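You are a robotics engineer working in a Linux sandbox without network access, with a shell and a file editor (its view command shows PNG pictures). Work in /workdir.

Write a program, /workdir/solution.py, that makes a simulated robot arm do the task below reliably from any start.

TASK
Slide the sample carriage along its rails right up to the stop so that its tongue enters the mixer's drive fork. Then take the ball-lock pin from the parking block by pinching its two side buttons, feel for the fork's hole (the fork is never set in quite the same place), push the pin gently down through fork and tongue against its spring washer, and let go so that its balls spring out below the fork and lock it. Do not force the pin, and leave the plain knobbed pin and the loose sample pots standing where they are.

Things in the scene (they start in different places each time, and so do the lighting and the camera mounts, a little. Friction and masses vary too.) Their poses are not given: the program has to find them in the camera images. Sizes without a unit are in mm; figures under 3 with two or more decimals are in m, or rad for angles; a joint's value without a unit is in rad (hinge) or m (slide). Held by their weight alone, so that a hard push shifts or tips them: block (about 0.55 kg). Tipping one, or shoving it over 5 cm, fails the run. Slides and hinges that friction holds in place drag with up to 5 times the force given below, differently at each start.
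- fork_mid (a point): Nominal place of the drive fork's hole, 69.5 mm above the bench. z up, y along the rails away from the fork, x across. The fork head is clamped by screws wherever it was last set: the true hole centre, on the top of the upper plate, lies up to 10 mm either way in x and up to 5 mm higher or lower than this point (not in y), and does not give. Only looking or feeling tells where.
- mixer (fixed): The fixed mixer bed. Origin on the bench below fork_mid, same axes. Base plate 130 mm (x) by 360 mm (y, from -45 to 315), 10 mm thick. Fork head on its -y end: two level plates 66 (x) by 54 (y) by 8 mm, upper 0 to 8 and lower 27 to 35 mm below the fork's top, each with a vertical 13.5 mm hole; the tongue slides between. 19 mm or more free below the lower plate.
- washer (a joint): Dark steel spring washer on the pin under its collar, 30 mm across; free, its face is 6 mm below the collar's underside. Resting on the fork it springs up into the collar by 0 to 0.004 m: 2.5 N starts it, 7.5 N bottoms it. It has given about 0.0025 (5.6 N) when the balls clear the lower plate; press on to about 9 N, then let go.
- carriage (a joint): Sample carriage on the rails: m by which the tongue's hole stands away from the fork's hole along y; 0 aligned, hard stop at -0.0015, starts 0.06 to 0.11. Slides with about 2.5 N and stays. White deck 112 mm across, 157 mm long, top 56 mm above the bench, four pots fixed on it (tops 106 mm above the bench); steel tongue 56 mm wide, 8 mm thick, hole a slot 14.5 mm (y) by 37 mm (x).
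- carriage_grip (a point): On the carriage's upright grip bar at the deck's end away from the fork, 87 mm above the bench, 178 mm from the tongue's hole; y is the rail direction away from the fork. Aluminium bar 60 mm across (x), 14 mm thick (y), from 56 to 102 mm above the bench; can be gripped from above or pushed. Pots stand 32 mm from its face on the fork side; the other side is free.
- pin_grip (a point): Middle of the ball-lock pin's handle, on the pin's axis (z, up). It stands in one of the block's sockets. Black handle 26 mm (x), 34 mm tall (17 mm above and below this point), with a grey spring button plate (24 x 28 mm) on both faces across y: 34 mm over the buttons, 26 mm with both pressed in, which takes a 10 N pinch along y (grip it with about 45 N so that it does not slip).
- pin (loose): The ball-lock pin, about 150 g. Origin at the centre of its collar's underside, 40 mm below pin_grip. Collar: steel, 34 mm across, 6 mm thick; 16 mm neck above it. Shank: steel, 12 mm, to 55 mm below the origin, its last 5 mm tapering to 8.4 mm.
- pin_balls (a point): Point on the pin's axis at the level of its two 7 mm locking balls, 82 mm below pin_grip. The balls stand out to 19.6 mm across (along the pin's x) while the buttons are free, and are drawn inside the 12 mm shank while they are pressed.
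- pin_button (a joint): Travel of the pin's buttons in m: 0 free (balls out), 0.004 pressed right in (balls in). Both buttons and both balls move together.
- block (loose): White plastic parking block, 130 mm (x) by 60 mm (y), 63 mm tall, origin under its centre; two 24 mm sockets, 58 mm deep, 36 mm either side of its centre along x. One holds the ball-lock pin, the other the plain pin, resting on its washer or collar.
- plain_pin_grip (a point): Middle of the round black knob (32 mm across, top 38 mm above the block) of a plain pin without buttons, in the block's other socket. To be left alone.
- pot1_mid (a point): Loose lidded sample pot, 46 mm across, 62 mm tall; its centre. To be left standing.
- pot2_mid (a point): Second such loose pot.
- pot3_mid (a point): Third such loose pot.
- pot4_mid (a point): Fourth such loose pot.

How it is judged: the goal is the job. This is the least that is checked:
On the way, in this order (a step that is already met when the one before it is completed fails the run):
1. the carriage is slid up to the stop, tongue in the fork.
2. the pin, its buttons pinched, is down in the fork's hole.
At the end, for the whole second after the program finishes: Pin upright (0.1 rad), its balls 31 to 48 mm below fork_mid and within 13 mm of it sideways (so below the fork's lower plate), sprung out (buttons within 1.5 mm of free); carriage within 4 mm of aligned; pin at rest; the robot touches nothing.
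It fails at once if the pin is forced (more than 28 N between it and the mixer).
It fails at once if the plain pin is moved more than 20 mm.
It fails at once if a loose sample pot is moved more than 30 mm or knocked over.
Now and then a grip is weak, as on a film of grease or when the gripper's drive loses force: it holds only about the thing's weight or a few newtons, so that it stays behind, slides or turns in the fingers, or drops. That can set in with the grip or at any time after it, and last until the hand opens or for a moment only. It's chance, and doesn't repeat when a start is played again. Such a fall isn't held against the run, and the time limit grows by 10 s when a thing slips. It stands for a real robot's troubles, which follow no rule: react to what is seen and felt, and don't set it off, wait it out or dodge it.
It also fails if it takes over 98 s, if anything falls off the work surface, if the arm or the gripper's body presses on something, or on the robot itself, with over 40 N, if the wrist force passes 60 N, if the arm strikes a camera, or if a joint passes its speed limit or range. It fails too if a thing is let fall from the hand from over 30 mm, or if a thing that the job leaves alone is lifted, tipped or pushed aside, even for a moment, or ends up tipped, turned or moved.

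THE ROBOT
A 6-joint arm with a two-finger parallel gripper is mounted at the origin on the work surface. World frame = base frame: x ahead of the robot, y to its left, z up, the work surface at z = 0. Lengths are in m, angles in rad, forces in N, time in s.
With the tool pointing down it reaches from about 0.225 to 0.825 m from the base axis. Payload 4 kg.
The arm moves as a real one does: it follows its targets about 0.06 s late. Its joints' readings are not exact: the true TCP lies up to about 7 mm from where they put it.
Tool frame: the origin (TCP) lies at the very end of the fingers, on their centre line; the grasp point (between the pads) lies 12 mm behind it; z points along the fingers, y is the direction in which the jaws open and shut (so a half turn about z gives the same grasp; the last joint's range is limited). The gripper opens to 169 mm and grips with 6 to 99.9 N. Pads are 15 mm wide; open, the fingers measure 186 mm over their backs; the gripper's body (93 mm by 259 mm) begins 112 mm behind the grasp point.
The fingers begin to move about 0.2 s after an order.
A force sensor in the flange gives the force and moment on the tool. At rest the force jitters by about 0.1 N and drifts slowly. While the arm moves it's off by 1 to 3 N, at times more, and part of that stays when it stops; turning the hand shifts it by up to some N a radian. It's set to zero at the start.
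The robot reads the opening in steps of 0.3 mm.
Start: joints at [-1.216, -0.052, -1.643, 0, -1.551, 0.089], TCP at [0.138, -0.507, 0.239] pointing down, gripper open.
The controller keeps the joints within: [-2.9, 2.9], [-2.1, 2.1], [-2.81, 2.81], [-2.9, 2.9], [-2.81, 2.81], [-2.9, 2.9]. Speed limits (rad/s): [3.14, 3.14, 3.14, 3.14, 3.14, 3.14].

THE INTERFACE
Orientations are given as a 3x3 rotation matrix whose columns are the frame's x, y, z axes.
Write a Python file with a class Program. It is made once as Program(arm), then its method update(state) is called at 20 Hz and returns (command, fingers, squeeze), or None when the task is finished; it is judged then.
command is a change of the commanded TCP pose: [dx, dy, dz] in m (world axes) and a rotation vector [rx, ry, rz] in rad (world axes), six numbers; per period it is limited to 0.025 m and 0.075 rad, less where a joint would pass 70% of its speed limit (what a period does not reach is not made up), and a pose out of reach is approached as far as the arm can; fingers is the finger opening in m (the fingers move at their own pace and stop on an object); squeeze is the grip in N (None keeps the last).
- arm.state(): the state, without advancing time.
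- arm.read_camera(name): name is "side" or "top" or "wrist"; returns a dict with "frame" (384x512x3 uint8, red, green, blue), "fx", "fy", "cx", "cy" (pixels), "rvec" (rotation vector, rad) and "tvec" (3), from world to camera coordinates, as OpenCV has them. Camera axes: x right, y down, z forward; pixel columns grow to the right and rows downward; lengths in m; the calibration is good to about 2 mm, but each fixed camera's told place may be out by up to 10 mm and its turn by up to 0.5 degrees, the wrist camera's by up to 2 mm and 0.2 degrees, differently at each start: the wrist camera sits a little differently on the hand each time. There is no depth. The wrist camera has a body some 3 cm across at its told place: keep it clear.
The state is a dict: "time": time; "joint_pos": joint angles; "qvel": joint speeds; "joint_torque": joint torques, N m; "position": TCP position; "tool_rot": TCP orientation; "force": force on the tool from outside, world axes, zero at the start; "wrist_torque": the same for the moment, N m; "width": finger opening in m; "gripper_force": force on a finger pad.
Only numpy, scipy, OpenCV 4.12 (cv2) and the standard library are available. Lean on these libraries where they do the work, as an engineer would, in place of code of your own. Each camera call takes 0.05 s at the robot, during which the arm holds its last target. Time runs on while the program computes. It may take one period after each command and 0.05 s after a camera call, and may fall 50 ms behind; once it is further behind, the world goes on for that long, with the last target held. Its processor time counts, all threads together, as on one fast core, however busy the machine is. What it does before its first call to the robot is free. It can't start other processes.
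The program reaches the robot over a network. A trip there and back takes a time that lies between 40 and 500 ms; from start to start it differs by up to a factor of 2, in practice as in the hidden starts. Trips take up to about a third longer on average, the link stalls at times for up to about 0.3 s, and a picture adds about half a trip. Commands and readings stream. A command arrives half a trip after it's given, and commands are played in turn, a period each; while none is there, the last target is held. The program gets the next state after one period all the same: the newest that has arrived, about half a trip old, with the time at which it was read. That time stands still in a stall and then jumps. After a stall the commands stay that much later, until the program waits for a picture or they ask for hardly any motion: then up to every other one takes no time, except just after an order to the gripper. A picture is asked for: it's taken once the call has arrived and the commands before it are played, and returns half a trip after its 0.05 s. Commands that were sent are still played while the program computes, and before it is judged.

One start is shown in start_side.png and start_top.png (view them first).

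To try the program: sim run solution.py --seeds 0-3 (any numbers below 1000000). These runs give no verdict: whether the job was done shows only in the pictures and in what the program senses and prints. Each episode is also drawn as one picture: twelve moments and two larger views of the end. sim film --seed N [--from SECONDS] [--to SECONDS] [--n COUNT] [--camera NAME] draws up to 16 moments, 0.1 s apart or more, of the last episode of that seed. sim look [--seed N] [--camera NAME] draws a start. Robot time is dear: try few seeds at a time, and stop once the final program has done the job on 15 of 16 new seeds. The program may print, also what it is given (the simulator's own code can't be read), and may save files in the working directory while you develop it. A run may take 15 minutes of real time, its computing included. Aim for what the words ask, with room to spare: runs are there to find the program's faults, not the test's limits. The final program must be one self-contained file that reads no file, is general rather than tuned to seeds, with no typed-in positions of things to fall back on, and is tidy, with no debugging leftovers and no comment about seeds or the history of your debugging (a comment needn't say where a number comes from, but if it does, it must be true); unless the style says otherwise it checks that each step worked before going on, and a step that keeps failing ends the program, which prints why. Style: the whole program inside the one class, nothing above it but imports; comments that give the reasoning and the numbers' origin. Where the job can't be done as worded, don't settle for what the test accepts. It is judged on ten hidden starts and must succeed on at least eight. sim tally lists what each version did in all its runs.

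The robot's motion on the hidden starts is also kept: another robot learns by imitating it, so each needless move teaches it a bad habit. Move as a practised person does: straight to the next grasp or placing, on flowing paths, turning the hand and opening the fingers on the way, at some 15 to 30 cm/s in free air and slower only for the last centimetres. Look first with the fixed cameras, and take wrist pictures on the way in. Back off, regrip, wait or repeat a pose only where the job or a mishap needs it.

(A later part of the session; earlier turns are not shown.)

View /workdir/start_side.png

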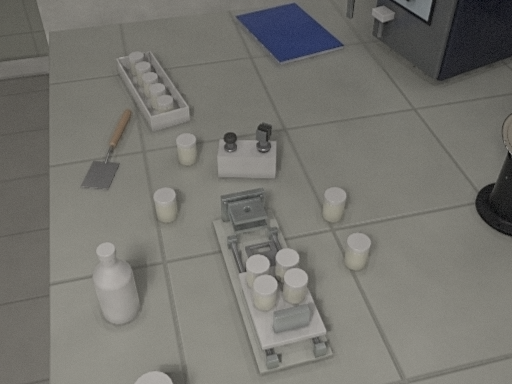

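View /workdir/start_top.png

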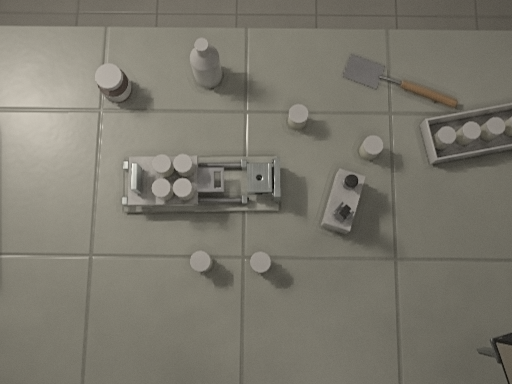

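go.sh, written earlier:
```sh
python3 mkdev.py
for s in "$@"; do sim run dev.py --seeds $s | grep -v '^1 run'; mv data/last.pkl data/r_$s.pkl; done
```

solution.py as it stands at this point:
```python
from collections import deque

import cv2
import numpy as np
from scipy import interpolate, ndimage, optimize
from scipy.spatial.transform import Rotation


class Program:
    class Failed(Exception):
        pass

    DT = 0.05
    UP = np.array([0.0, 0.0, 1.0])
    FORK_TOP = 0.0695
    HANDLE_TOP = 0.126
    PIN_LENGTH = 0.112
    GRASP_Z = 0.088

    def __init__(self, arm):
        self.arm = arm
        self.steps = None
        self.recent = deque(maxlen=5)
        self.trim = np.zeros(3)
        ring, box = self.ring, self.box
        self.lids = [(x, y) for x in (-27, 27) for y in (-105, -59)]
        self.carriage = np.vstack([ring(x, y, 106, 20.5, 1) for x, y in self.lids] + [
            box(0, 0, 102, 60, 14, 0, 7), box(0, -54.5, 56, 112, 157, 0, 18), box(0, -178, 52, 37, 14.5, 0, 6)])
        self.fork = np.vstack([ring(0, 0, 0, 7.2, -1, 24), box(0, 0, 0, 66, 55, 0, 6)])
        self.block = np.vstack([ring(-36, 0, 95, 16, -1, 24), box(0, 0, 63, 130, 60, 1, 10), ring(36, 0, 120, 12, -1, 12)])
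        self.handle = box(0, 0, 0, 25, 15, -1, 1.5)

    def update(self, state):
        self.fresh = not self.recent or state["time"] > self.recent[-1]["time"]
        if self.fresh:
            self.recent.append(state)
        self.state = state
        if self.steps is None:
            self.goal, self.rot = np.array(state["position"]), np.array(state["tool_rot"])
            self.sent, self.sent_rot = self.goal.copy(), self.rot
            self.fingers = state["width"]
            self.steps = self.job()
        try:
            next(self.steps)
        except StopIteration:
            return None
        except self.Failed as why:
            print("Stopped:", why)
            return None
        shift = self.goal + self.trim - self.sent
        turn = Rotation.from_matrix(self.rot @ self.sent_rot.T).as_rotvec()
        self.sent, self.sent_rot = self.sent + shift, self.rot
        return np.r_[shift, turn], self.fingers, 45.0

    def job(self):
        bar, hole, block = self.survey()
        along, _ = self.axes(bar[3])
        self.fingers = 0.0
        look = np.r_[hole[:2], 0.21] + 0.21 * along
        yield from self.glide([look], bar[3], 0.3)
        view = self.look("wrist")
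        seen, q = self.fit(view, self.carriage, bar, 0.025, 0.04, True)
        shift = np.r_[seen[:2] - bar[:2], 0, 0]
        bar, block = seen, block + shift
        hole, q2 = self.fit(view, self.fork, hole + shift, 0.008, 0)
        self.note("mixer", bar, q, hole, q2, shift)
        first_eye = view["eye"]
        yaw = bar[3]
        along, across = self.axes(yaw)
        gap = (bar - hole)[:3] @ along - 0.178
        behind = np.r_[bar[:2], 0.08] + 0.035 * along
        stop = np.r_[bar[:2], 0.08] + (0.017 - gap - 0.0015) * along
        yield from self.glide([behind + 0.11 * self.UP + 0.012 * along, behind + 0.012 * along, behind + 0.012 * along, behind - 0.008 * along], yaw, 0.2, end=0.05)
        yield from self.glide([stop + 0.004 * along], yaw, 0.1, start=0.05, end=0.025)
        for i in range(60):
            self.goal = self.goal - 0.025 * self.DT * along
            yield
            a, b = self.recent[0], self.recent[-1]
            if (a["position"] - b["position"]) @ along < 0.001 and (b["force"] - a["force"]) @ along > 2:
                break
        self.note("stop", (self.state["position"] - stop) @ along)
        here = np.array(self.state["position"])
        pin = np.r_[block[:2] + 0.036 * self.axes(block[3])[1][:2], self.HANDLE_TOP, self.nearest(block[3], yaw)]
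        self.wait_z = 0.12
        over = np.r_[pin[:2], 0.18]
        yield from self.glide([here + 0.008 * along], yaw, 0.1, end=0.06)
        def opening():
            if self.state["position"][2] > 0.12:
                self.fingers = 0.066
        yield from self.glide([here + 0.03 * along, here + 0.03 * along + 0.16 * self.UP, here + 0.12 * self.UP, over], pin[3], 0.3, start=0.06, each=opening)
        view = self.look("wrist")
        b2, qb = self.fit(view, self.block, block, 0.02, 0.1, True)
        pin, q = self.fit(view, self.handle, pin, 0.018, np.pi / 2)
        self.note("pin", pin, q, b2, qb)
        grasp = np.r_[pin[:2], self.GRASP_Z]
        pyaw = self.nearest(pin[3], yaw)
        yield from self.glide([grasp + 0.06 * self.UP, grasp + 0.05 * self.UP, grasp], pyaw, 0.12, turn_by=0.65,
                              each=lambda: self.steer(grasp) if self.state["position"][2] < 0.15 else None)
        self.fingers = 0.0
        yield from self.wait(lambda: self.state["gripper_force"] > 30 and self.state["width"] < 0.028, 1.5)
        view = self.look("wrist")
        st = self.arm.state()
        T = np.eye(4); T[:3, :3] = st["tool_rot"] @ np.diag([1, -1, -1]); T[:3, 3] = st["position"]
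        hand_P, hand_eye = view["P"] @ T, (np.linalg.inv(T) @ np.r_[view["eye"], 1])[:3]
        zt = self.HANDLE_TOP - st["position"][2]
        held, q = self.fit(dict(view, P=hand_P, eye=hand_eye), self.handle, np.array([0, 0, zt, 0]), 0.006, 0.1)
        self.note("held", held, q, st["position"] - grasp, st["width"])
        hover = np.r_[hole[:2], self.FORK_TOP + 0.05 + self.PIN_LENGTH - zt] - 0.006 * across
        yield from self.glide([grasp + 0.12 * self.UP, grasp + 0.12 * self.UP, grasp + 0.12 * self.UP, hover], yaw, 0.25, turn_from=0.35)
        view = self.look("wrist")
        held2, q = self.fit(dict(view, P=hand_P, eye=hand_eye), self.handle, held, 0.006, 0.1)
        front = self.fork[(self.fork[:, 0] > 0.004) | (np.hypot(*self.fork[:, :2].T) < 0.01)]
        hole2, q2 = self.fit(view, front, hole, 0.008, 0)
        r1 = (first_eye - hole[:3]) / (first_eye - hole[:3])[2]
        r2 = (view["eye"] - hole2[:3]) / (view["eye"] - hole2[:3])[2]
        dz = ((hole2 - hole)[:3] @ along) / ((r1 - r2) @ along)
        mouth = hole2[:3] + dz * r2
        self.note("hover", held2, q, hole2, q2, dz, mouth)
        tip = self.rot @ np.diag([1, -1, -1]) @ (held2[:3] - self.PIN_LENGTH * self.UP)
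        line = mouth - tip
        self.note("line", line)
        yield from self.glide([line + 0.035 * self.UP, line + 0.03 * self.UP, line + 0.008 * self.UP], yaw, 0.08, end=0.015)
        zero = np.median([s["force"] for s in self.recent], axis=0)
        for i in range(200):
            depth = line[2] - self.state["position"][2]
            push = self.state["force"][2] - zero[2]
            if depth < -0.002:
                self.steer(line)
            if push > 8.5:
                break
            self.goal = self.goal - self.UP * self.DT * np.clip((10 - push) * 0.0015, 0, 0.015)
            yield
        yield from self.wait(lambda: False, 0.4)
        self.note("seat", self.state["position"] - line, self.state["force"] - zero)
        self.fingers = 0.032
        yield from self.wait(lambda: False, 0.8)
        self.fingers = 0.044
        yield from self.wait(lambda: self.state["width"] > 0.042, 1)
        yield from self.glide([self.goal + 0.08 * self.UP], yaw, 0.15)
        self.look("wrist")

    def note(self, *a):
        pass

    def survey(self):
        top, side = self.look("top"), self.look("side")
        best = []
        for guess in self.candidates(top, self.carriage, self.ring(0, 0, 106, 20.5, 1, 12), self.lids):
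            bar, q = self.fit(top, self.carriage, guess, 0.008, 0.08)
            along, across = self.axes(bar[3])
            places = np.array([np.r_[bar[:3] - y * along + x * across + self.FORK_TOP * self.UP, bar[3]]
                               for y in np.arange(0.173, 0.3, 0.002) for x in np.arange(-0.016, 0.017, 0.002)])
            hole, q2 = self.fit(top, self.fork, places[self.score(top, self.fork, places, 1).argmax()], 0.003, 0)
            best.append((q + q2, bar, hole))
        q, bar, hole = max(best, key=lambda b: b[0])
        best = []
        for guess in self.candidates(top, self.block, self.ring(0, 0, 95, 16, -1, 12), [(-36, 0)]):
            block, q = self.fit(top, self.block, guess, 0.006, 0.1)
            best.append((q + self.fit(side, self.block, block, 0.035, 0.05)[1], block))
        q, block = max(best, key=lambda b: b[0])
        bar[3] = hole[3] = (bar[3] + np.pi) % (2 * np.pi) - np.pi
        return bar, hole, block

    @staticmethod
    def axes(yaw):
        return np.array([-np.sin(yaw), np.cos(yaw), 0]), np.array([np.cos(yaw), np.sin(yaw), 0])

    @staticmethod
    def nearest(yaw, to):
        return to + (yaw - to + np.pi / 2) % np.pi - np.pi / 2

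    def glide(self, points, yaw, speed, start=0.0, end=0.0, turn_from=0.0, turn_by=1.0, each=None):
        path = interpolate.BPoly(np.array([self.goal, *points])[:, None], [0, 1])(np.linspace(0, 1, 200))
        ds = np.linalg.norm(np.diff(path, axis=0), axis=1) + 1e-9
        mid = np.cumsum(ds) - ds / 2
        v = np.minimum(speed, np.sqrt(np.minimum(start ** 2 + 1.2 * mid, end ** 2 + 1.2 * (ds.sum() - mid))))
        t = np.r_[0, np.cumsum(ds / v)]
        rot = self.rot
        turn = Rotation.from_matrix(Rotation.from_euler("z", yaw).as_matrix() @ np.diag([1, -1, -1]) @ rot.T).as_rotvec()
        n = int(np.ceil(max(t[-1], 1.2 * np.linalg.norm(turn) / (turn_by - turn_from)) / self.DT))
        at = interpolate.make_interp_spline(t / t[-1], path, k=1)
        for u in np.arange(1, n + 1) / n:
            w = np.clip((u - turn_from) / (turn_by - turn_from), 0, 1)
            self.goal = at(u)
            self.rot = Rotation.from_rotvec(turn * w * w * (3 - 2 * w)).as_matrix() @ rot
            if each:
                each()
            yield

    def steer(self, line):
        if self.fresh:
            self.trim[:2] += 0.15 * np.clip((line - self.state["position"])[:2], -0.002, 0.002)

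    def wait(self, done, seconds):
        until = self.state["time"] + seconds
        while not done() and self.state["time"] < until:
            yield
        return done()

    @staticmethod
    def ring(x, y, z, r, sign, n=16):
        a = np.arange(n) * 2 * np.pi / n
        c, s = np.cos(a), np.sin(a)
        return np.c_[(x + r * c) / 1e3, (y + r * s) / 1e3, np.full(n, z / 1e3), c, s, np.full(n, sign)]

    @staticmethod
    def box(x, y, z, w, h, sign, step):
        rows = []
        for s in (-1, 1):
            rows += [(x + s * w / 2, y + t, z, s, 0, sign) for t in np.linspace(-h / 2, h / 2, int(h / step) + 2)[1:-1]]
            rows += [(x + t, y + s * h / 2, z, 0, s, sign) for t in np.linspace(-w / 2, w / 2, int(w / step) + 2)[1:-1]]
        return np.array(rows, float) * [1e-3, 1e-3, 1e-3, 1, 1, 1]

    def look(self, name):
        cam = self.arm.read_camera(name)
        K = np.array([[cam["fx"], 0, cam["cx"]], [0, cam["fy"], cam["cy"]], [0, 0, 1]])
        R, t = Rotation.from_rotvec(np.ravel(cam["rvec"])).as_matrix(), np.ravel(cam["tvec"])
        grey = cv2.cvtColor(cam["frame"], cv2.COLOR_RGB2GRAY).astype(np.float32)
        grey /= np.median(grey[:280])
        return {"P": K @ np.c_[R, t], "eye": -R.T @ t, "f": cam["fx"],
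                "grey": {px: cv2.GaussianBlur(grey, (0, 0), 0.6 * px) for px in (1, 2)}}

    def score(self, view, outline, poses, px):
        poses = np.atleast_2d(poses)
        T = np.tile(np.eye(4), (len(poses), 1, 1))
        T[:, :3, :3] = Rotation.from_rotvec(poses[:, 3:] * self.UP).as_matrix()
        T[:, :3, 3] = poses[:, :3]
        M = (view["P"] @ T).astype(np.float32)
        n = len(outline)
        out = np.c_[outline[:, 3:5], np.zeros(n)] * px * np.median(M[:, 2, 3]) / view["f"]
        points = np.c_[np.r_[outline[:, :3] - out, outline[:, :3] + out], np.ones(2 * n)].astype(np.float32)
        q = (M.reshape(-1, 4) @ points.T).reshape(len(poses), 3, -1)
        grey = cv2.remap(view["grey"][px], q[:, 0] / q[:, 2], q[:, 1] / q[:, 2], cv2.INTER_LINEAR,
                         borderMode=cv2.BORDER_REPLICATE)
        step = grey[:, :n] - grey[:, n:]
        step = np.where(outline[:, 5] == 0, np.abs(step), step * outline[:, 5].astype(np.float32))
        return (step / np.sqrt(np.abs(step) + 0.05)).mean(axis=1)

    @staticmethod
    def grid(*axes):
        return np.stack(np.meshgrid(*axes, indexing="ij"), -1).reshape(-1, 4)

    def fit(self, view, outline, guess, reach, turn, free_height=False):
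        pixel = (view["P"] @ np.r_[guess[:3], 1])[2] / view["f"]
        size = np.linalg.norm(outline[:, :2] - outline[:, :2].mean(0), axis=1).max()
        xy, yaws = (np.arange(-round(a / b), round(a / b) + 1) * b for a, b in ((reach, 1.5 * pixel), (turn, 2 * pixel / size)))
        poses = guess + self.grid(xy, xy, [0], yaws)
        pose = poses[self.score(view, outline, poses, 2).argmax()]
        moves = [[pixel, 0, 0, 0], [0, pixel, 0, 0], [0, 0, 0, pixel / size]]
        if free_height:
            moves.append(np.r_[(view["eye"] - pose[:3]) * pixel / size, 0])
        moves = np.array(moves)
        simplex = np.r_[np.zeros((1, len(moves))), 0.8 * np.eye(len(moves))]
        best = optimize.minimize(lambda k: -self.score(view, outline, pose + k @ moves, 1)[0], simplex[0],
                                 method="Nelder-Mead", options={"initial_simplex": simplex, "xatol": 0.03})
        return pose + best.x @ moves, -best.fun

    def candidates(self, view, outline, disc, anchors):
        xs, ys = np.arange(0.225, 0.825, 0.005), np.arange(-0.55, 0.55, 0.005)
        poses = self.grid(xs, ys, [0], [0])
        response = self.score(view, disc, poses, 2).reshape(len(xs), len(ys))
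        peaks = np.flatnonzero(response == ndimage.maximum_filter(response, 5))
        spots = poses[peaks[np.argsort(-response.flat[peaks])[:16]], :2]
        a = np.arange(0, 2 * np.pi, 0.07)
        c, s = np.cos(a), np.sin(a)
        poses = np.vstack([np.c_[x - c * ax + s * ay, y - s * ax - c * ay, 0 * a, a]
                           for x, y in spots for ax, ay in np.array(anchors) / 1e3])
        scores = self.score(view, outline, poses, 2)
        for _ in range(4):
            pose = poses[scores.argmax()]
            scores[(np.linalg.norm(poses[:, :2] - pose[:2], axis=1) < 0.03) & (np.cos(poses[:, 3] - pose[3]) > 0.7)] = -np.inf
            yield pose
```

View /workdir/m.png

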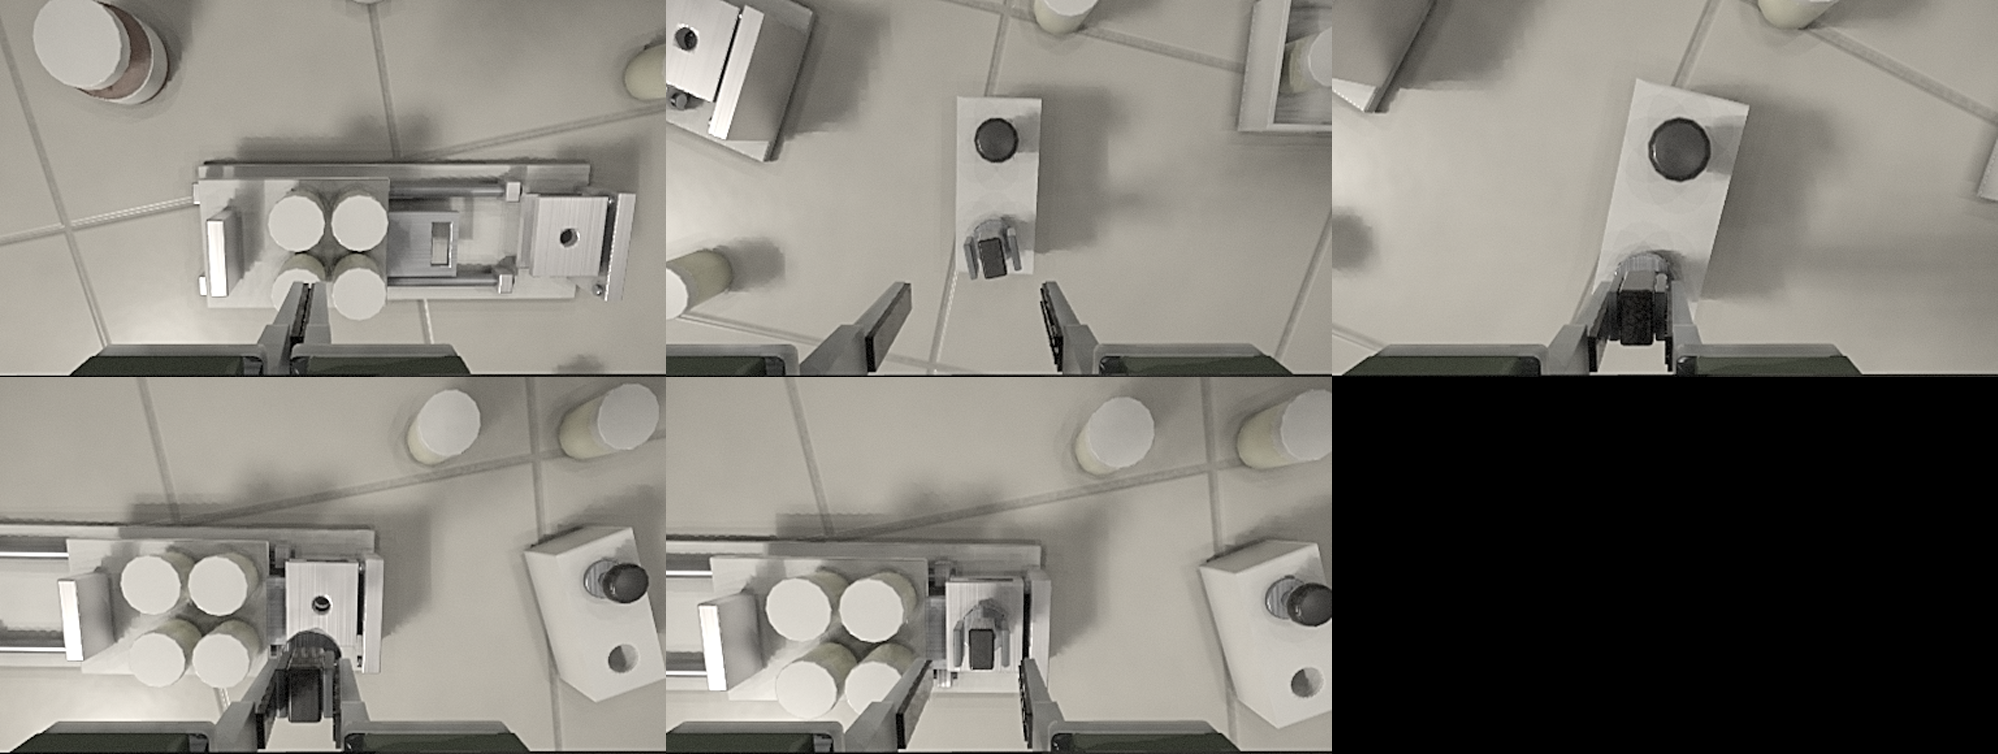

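```bash
cd /workdir; python3 - <<'E'
s=open('solution.py').read()
a=s.index('        yield from self.glide([line + 0.035');b=s.index('        self.note("seat"')
s=s[:a]+'''        sag = self.arm.state()["position"][2] - self.goal[2]
        self.trim[:] = 0
        yield from self.glide([line + 0.035 * self.UP, line + 0.03 * self.UP, line + 0.012 * self.UP], yaw, 0.1, end=0.04)
        zero = None
        for i in range(200):
            depth = line[2] - self.state["position"][2]
            if depth < -0.004 or zero is None:
                zero = np.median([s["force"] for s in self.recent], axis=0)
            push = self.state["force"][2] - zero[2]
            if -0.015 < depth < -0.001:
                self.steer(line)
            if push > 8.0 or depth > 0.058:
                break
            ahead = line[2] - self.goal[2]
            v = np.interp(ahead, [-0.012, -0.002, 0.006, 0.010, 0.048, 0.052], [0.04, 0.012, 0.012, 0.025, 0.025, 0.015])
            floor = min(self.state["position"][2], line[2] + 0.003) - sag - 0.004
            self.goal = np.r_[self.goal[:2], min(self.goal[2], max(floor, self.goal[2] - v * self.DT * np.clip(1 - push / 10, 0, 1)))]
            yield
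        self.note("sag", sag, push)
        self.look("wrist")
        yield
'''+s[b:]
s=s.replace("yield from self.wait(lambda: False, 0.8)","yield from self.wait(lambda: self.state['width'] > 0.031, 1.0)\n        yield\n        self.note('eased', self.state['width'], self.state['gripper_force'], self.state['force'] - zero)")
s=s.replace("self.FORK_TOP + 0.05 + self.PIN_LENGTH - zt] - 0.006 * across","self.FORK_TOP + 0.06 + self.PIN_LENGTH - zt]").replace("0.15 * np.clip((line","0.1 * np.clip((line").replace("grasp + 0.12 * self.UP","grasp + 0.125 * self.UP")
open('solution.py','w').write(s)
E
bash go.sh 1 2 3 4 5 6
```

```text
seed 1: ran (21.11 s, 0.31 s of it while the program computed)
  peaks (forces smoothed over 0.04 s; joint_speed as a share of its limit): {'wrist_N': 25.28, 'joint_speed': 0.27}
  printed:
    3.73 mixer [0.526  0.2603 0.0013 0.1815] 0.4139 [0.5688 0.009  0.0695 0.1785] 0.5444 [ 0.0079 -0.0034  0.      0.    ]
    6.8 stop -0.0012
    9.45 pin [ 0.5398 -0.2835  0.126  -0.0506] 0.5674 [ 0.5027 -0.2886 -0.0061  0.1454] 0.3003
    11.16 held [ 0.0013  0.0019  0.0367 -0.0495] 0.3291 [-0.0015  0.0001  0.0013] 0.0252
    13.29 hover [ 0.0015  0.0022  0.0367 -0.0459] 0.3769 [0.5712 0.0106 0.0695 0.1566] 0.6771 0.0019 [0.5715 0.0106 0.0714]
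    13.29 line [0.5705 0.0081 0.1467]
    17.71 sag 0.0019 8.9995
    17.94 seat [ 0.0001 -0.0001 -0.0519] [-2.3131  0.0904 10.8085]
    18.39 eased 0.0319 4.7764 [-1.7674 -0.1475  9.0571]
seed 1 drawn, picture: /workdir/pics/film_17_1.png
seed 2: ran (21.39 s, 0.24 s of it while the program computed)
  peaks (forces smoothed over 0.04 s; joint_speed as a share of its limit): {'wrist_N': 22.1, 'joint_speed': 0.24}
  printed:
    3.67 mixer [ 0.6023  0.2092  0.0024 -0.1726] 0.4067 [ 0.5619 -0.0542  0.0695 -0.1711] 0.4531 [-0.0042  0.0023  0.      0.    ]
    6.87 stop -0.0033
    9.37 pin [ 0.5053 -0.3079  0.126  -0.0598] 0.6124 [ 0.4676 -0.3105 -0.0031  0.0254] 0.3343
    11.14 held [0.001  0.0006 0.0369 0.0233] 0.4457 [-0.0014 -0.0008  0.0011] 0.0252
    13.2 hover [0.0009 0.0006 0.0369 0.0258] 0.4483 [ 0.5641 -0.0571  0.0695 -0.1926] 0.6378 -0.0045 [ 0.5634 -0.0568  0.065 ]
    13.2 line [ 0.5623 -0.0573  0.1401]
    17.76 sag 0.0022 8.3755
    18.02 seat [-0.0001  0.0003 -0.0513] [-4.2606 -4.8684  8.822 ]
    18.47 eased 0.0319 4.8751 [-3.8296 -3.4347  8.2997]
seed 2 drawn, picture: /workdir/pics/film_18_2.png
seed 3: ran (20.09 s, 0.28 s of it while the program computed)
  peaks (forces smoothed over 0.04 s; joint_speed as a share of its limit): {'wrist_N': 26.11, 'joint_speed': 0.25}
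  printed:
    3.47 mixer [0.5409 0.1814 0.005  0.0283] 0.4256 [ 0.546  -0.0618  0.0695  0.0227] 0.4713 [0.0029 0.0114 0.     0.    ]
    6.36 stop -0.0015
    8.81 pin [ 0.4445 -0.275   0.126   0.1668] 0.6246 [ 0.4815 -0.2774  0.0003  3.0599] 0.3357
    10.55 held [0.0009 0.001  0.0366 0.0095] 0.4069 [-0.0017  0.0001  0.0014] 0.0252
    12.44 hover [0.0009 0.001  0.0366 0.0093] 0.3979 [ 0.5478 -0.0624  0.0695  0.0081] 0.6554 -0.0013 [ 0.5476 -0.0624  0.0682]
    12.44 line [ 0.5467 -0.0634  0.1436]
    16.77 sag 0.0019 8.9177
    16.98 seat [-0.     -0.0002 -0.0518] [-1.8394  0.1475 10.0694]
    17.43 eased 0.0319 4.7022 [-1.7948  0.1191  9.0111]
seed 3 drawn, picture: /workdir/pics/film_19_3.png
seed 4: ran (21.33 s, 0.28 s of it while the program computed)
  peaks (forces smoothed over 0.04 s; joint_speed as a share of its limit): {'wrist_N': 33.19, 'joint_speed': 0.46}
  printed:
    3.73 mixer [ 0.6442  0.2303  0.0002 -0.1716] 0.4137 [ 0.5962 -0.0337  0.0695 -0.1755] 0.6583 [0.0092 0.0061 0.     0.    ]
    7.14 stop -0.0011
    9.79 pin [ 0.4479 -0.2766  0.126   0.7059] 0.5147 [ 0.4819 -0.268  -0.0048  3.3814] 0.3091
    11.69 held [ 0.0008  0.0007  0.0364 -0.0384] 0.4003 [-0.0016  0.0003  0.0016] 0.0252
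    13.81 hover [0.0009 0.0011 0.0364 0.003 ] 0.4887 [ 0.5985 -0.0343  0.0695 -0.1798] 0.7097 -0.0003 [ 0.5984 -0.0342  0.0692]
    13.81 line [ 0.5974 -0.0351  0.1448]
    17.97 sag 0.002 8.2779
    18.19 seat [ 0.0001  0.0001 -0.0494] [-0.005   2.2406  9.0266]
    18.64 eased 0.0319 4.7485 [-0.0112  0.8874  7.4865]
seed 4 drawn, picture: /workdir/pics/film_20_4.png
seed 5: ran (21.18 s, 0.28 s of it while the program computed)
  peaks (forces smoothed over 0.04 s; joint_speed as a share of its limit): {'wrist_N': 25.1, 'joint_speed': 0.33}
  printed:
    3.68 mixer [ 0.6128  0.2352  0.0014 -0.0861] 0.4912 [ 0.5895 -0.0034  0.0695 -0.0992] 0.663 [0.0036 0.0072 0.     0.    ]
    6.71 stop -0.0021
    9.51 pin [ 0.5083 -0.3227  0.126   0.4682] 0.6227 [ 0.4701 -0.3254 -0.0014  0.0884] 0.3675
    11.21 held [0.0016 0.0007 0.0366 0.0254] 0.4576 [-0.002  -0.0004  0.0014] 0.0252
    13.48 hover [0.0015 0.0006 0.0366 0.004 ] 0.4326 [ 0.5918 -0.0052  0.0695 -0.1105] 0.7729 -0.003 [ 0.5913 -0.0051  0.0665]
    13.48 line [ 0.5897 -0.0055  0.1419]
    17.8 sag 0.0025 8.7487
    18.02 seat [-0.0001 -0.     -0.051 ] [-1.0779  0.0295 10.6354]
    18.47 eased 0.0319 4.8168 [-1.0443 -0.447   8.9627]
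seed 5 drawn, picture: /workdir/pics/film_21_5.png
seed 6: ran (20.91 s, 0.26 s of it while the program computed)
  peaks (forces smoothed over 0.04 s; joint_speed as a share of its limit): {'wrist_N': 26.13, 'joint_speed': 0.24}
  printed:
    3.55 mixer [ 0.5886  0.2349  0.0026 -0.0512] 0.3297 [ 0.5759 -0.0529  0.0695 -0.0604] 0.5907 [0.0057 0.0054 0.     0.    ]
    6.94 stop 0.0005
    9.44 pin [ 0.5332 -0.2916  0.126   0.0487] 0.5626 [ 0.4957 -0.28   -0.0063  6.022 ] 0.3746
    11.11 held [0.0009 0.0005 0.0366 0.0071] 0.3873 [-0.0022 -0.0009  0.0014] 0.0252
    13.0 hover [0.001  0.0005 0.0366 0.0021] 0.5064 [ 0.5784 -0.0521  0.0695 -0.0759] 0.6868 0.0017 [ 0.5787 -0.0522  0.0712]
    13.0 line [ 0.5777 -0.0526  0.1466]
    17.45 sag 0.0029 8.0603
    17.78 seat [-0.0002 -0.0002 -0.0532] [-4.2447 -0.5902 11.3421]
    18.23 eased 0.0319 4.724 [-3.9326 -0.312  10.2518]
seed 6 drawn, picture: /workdir/pics/film_22_6.png
```

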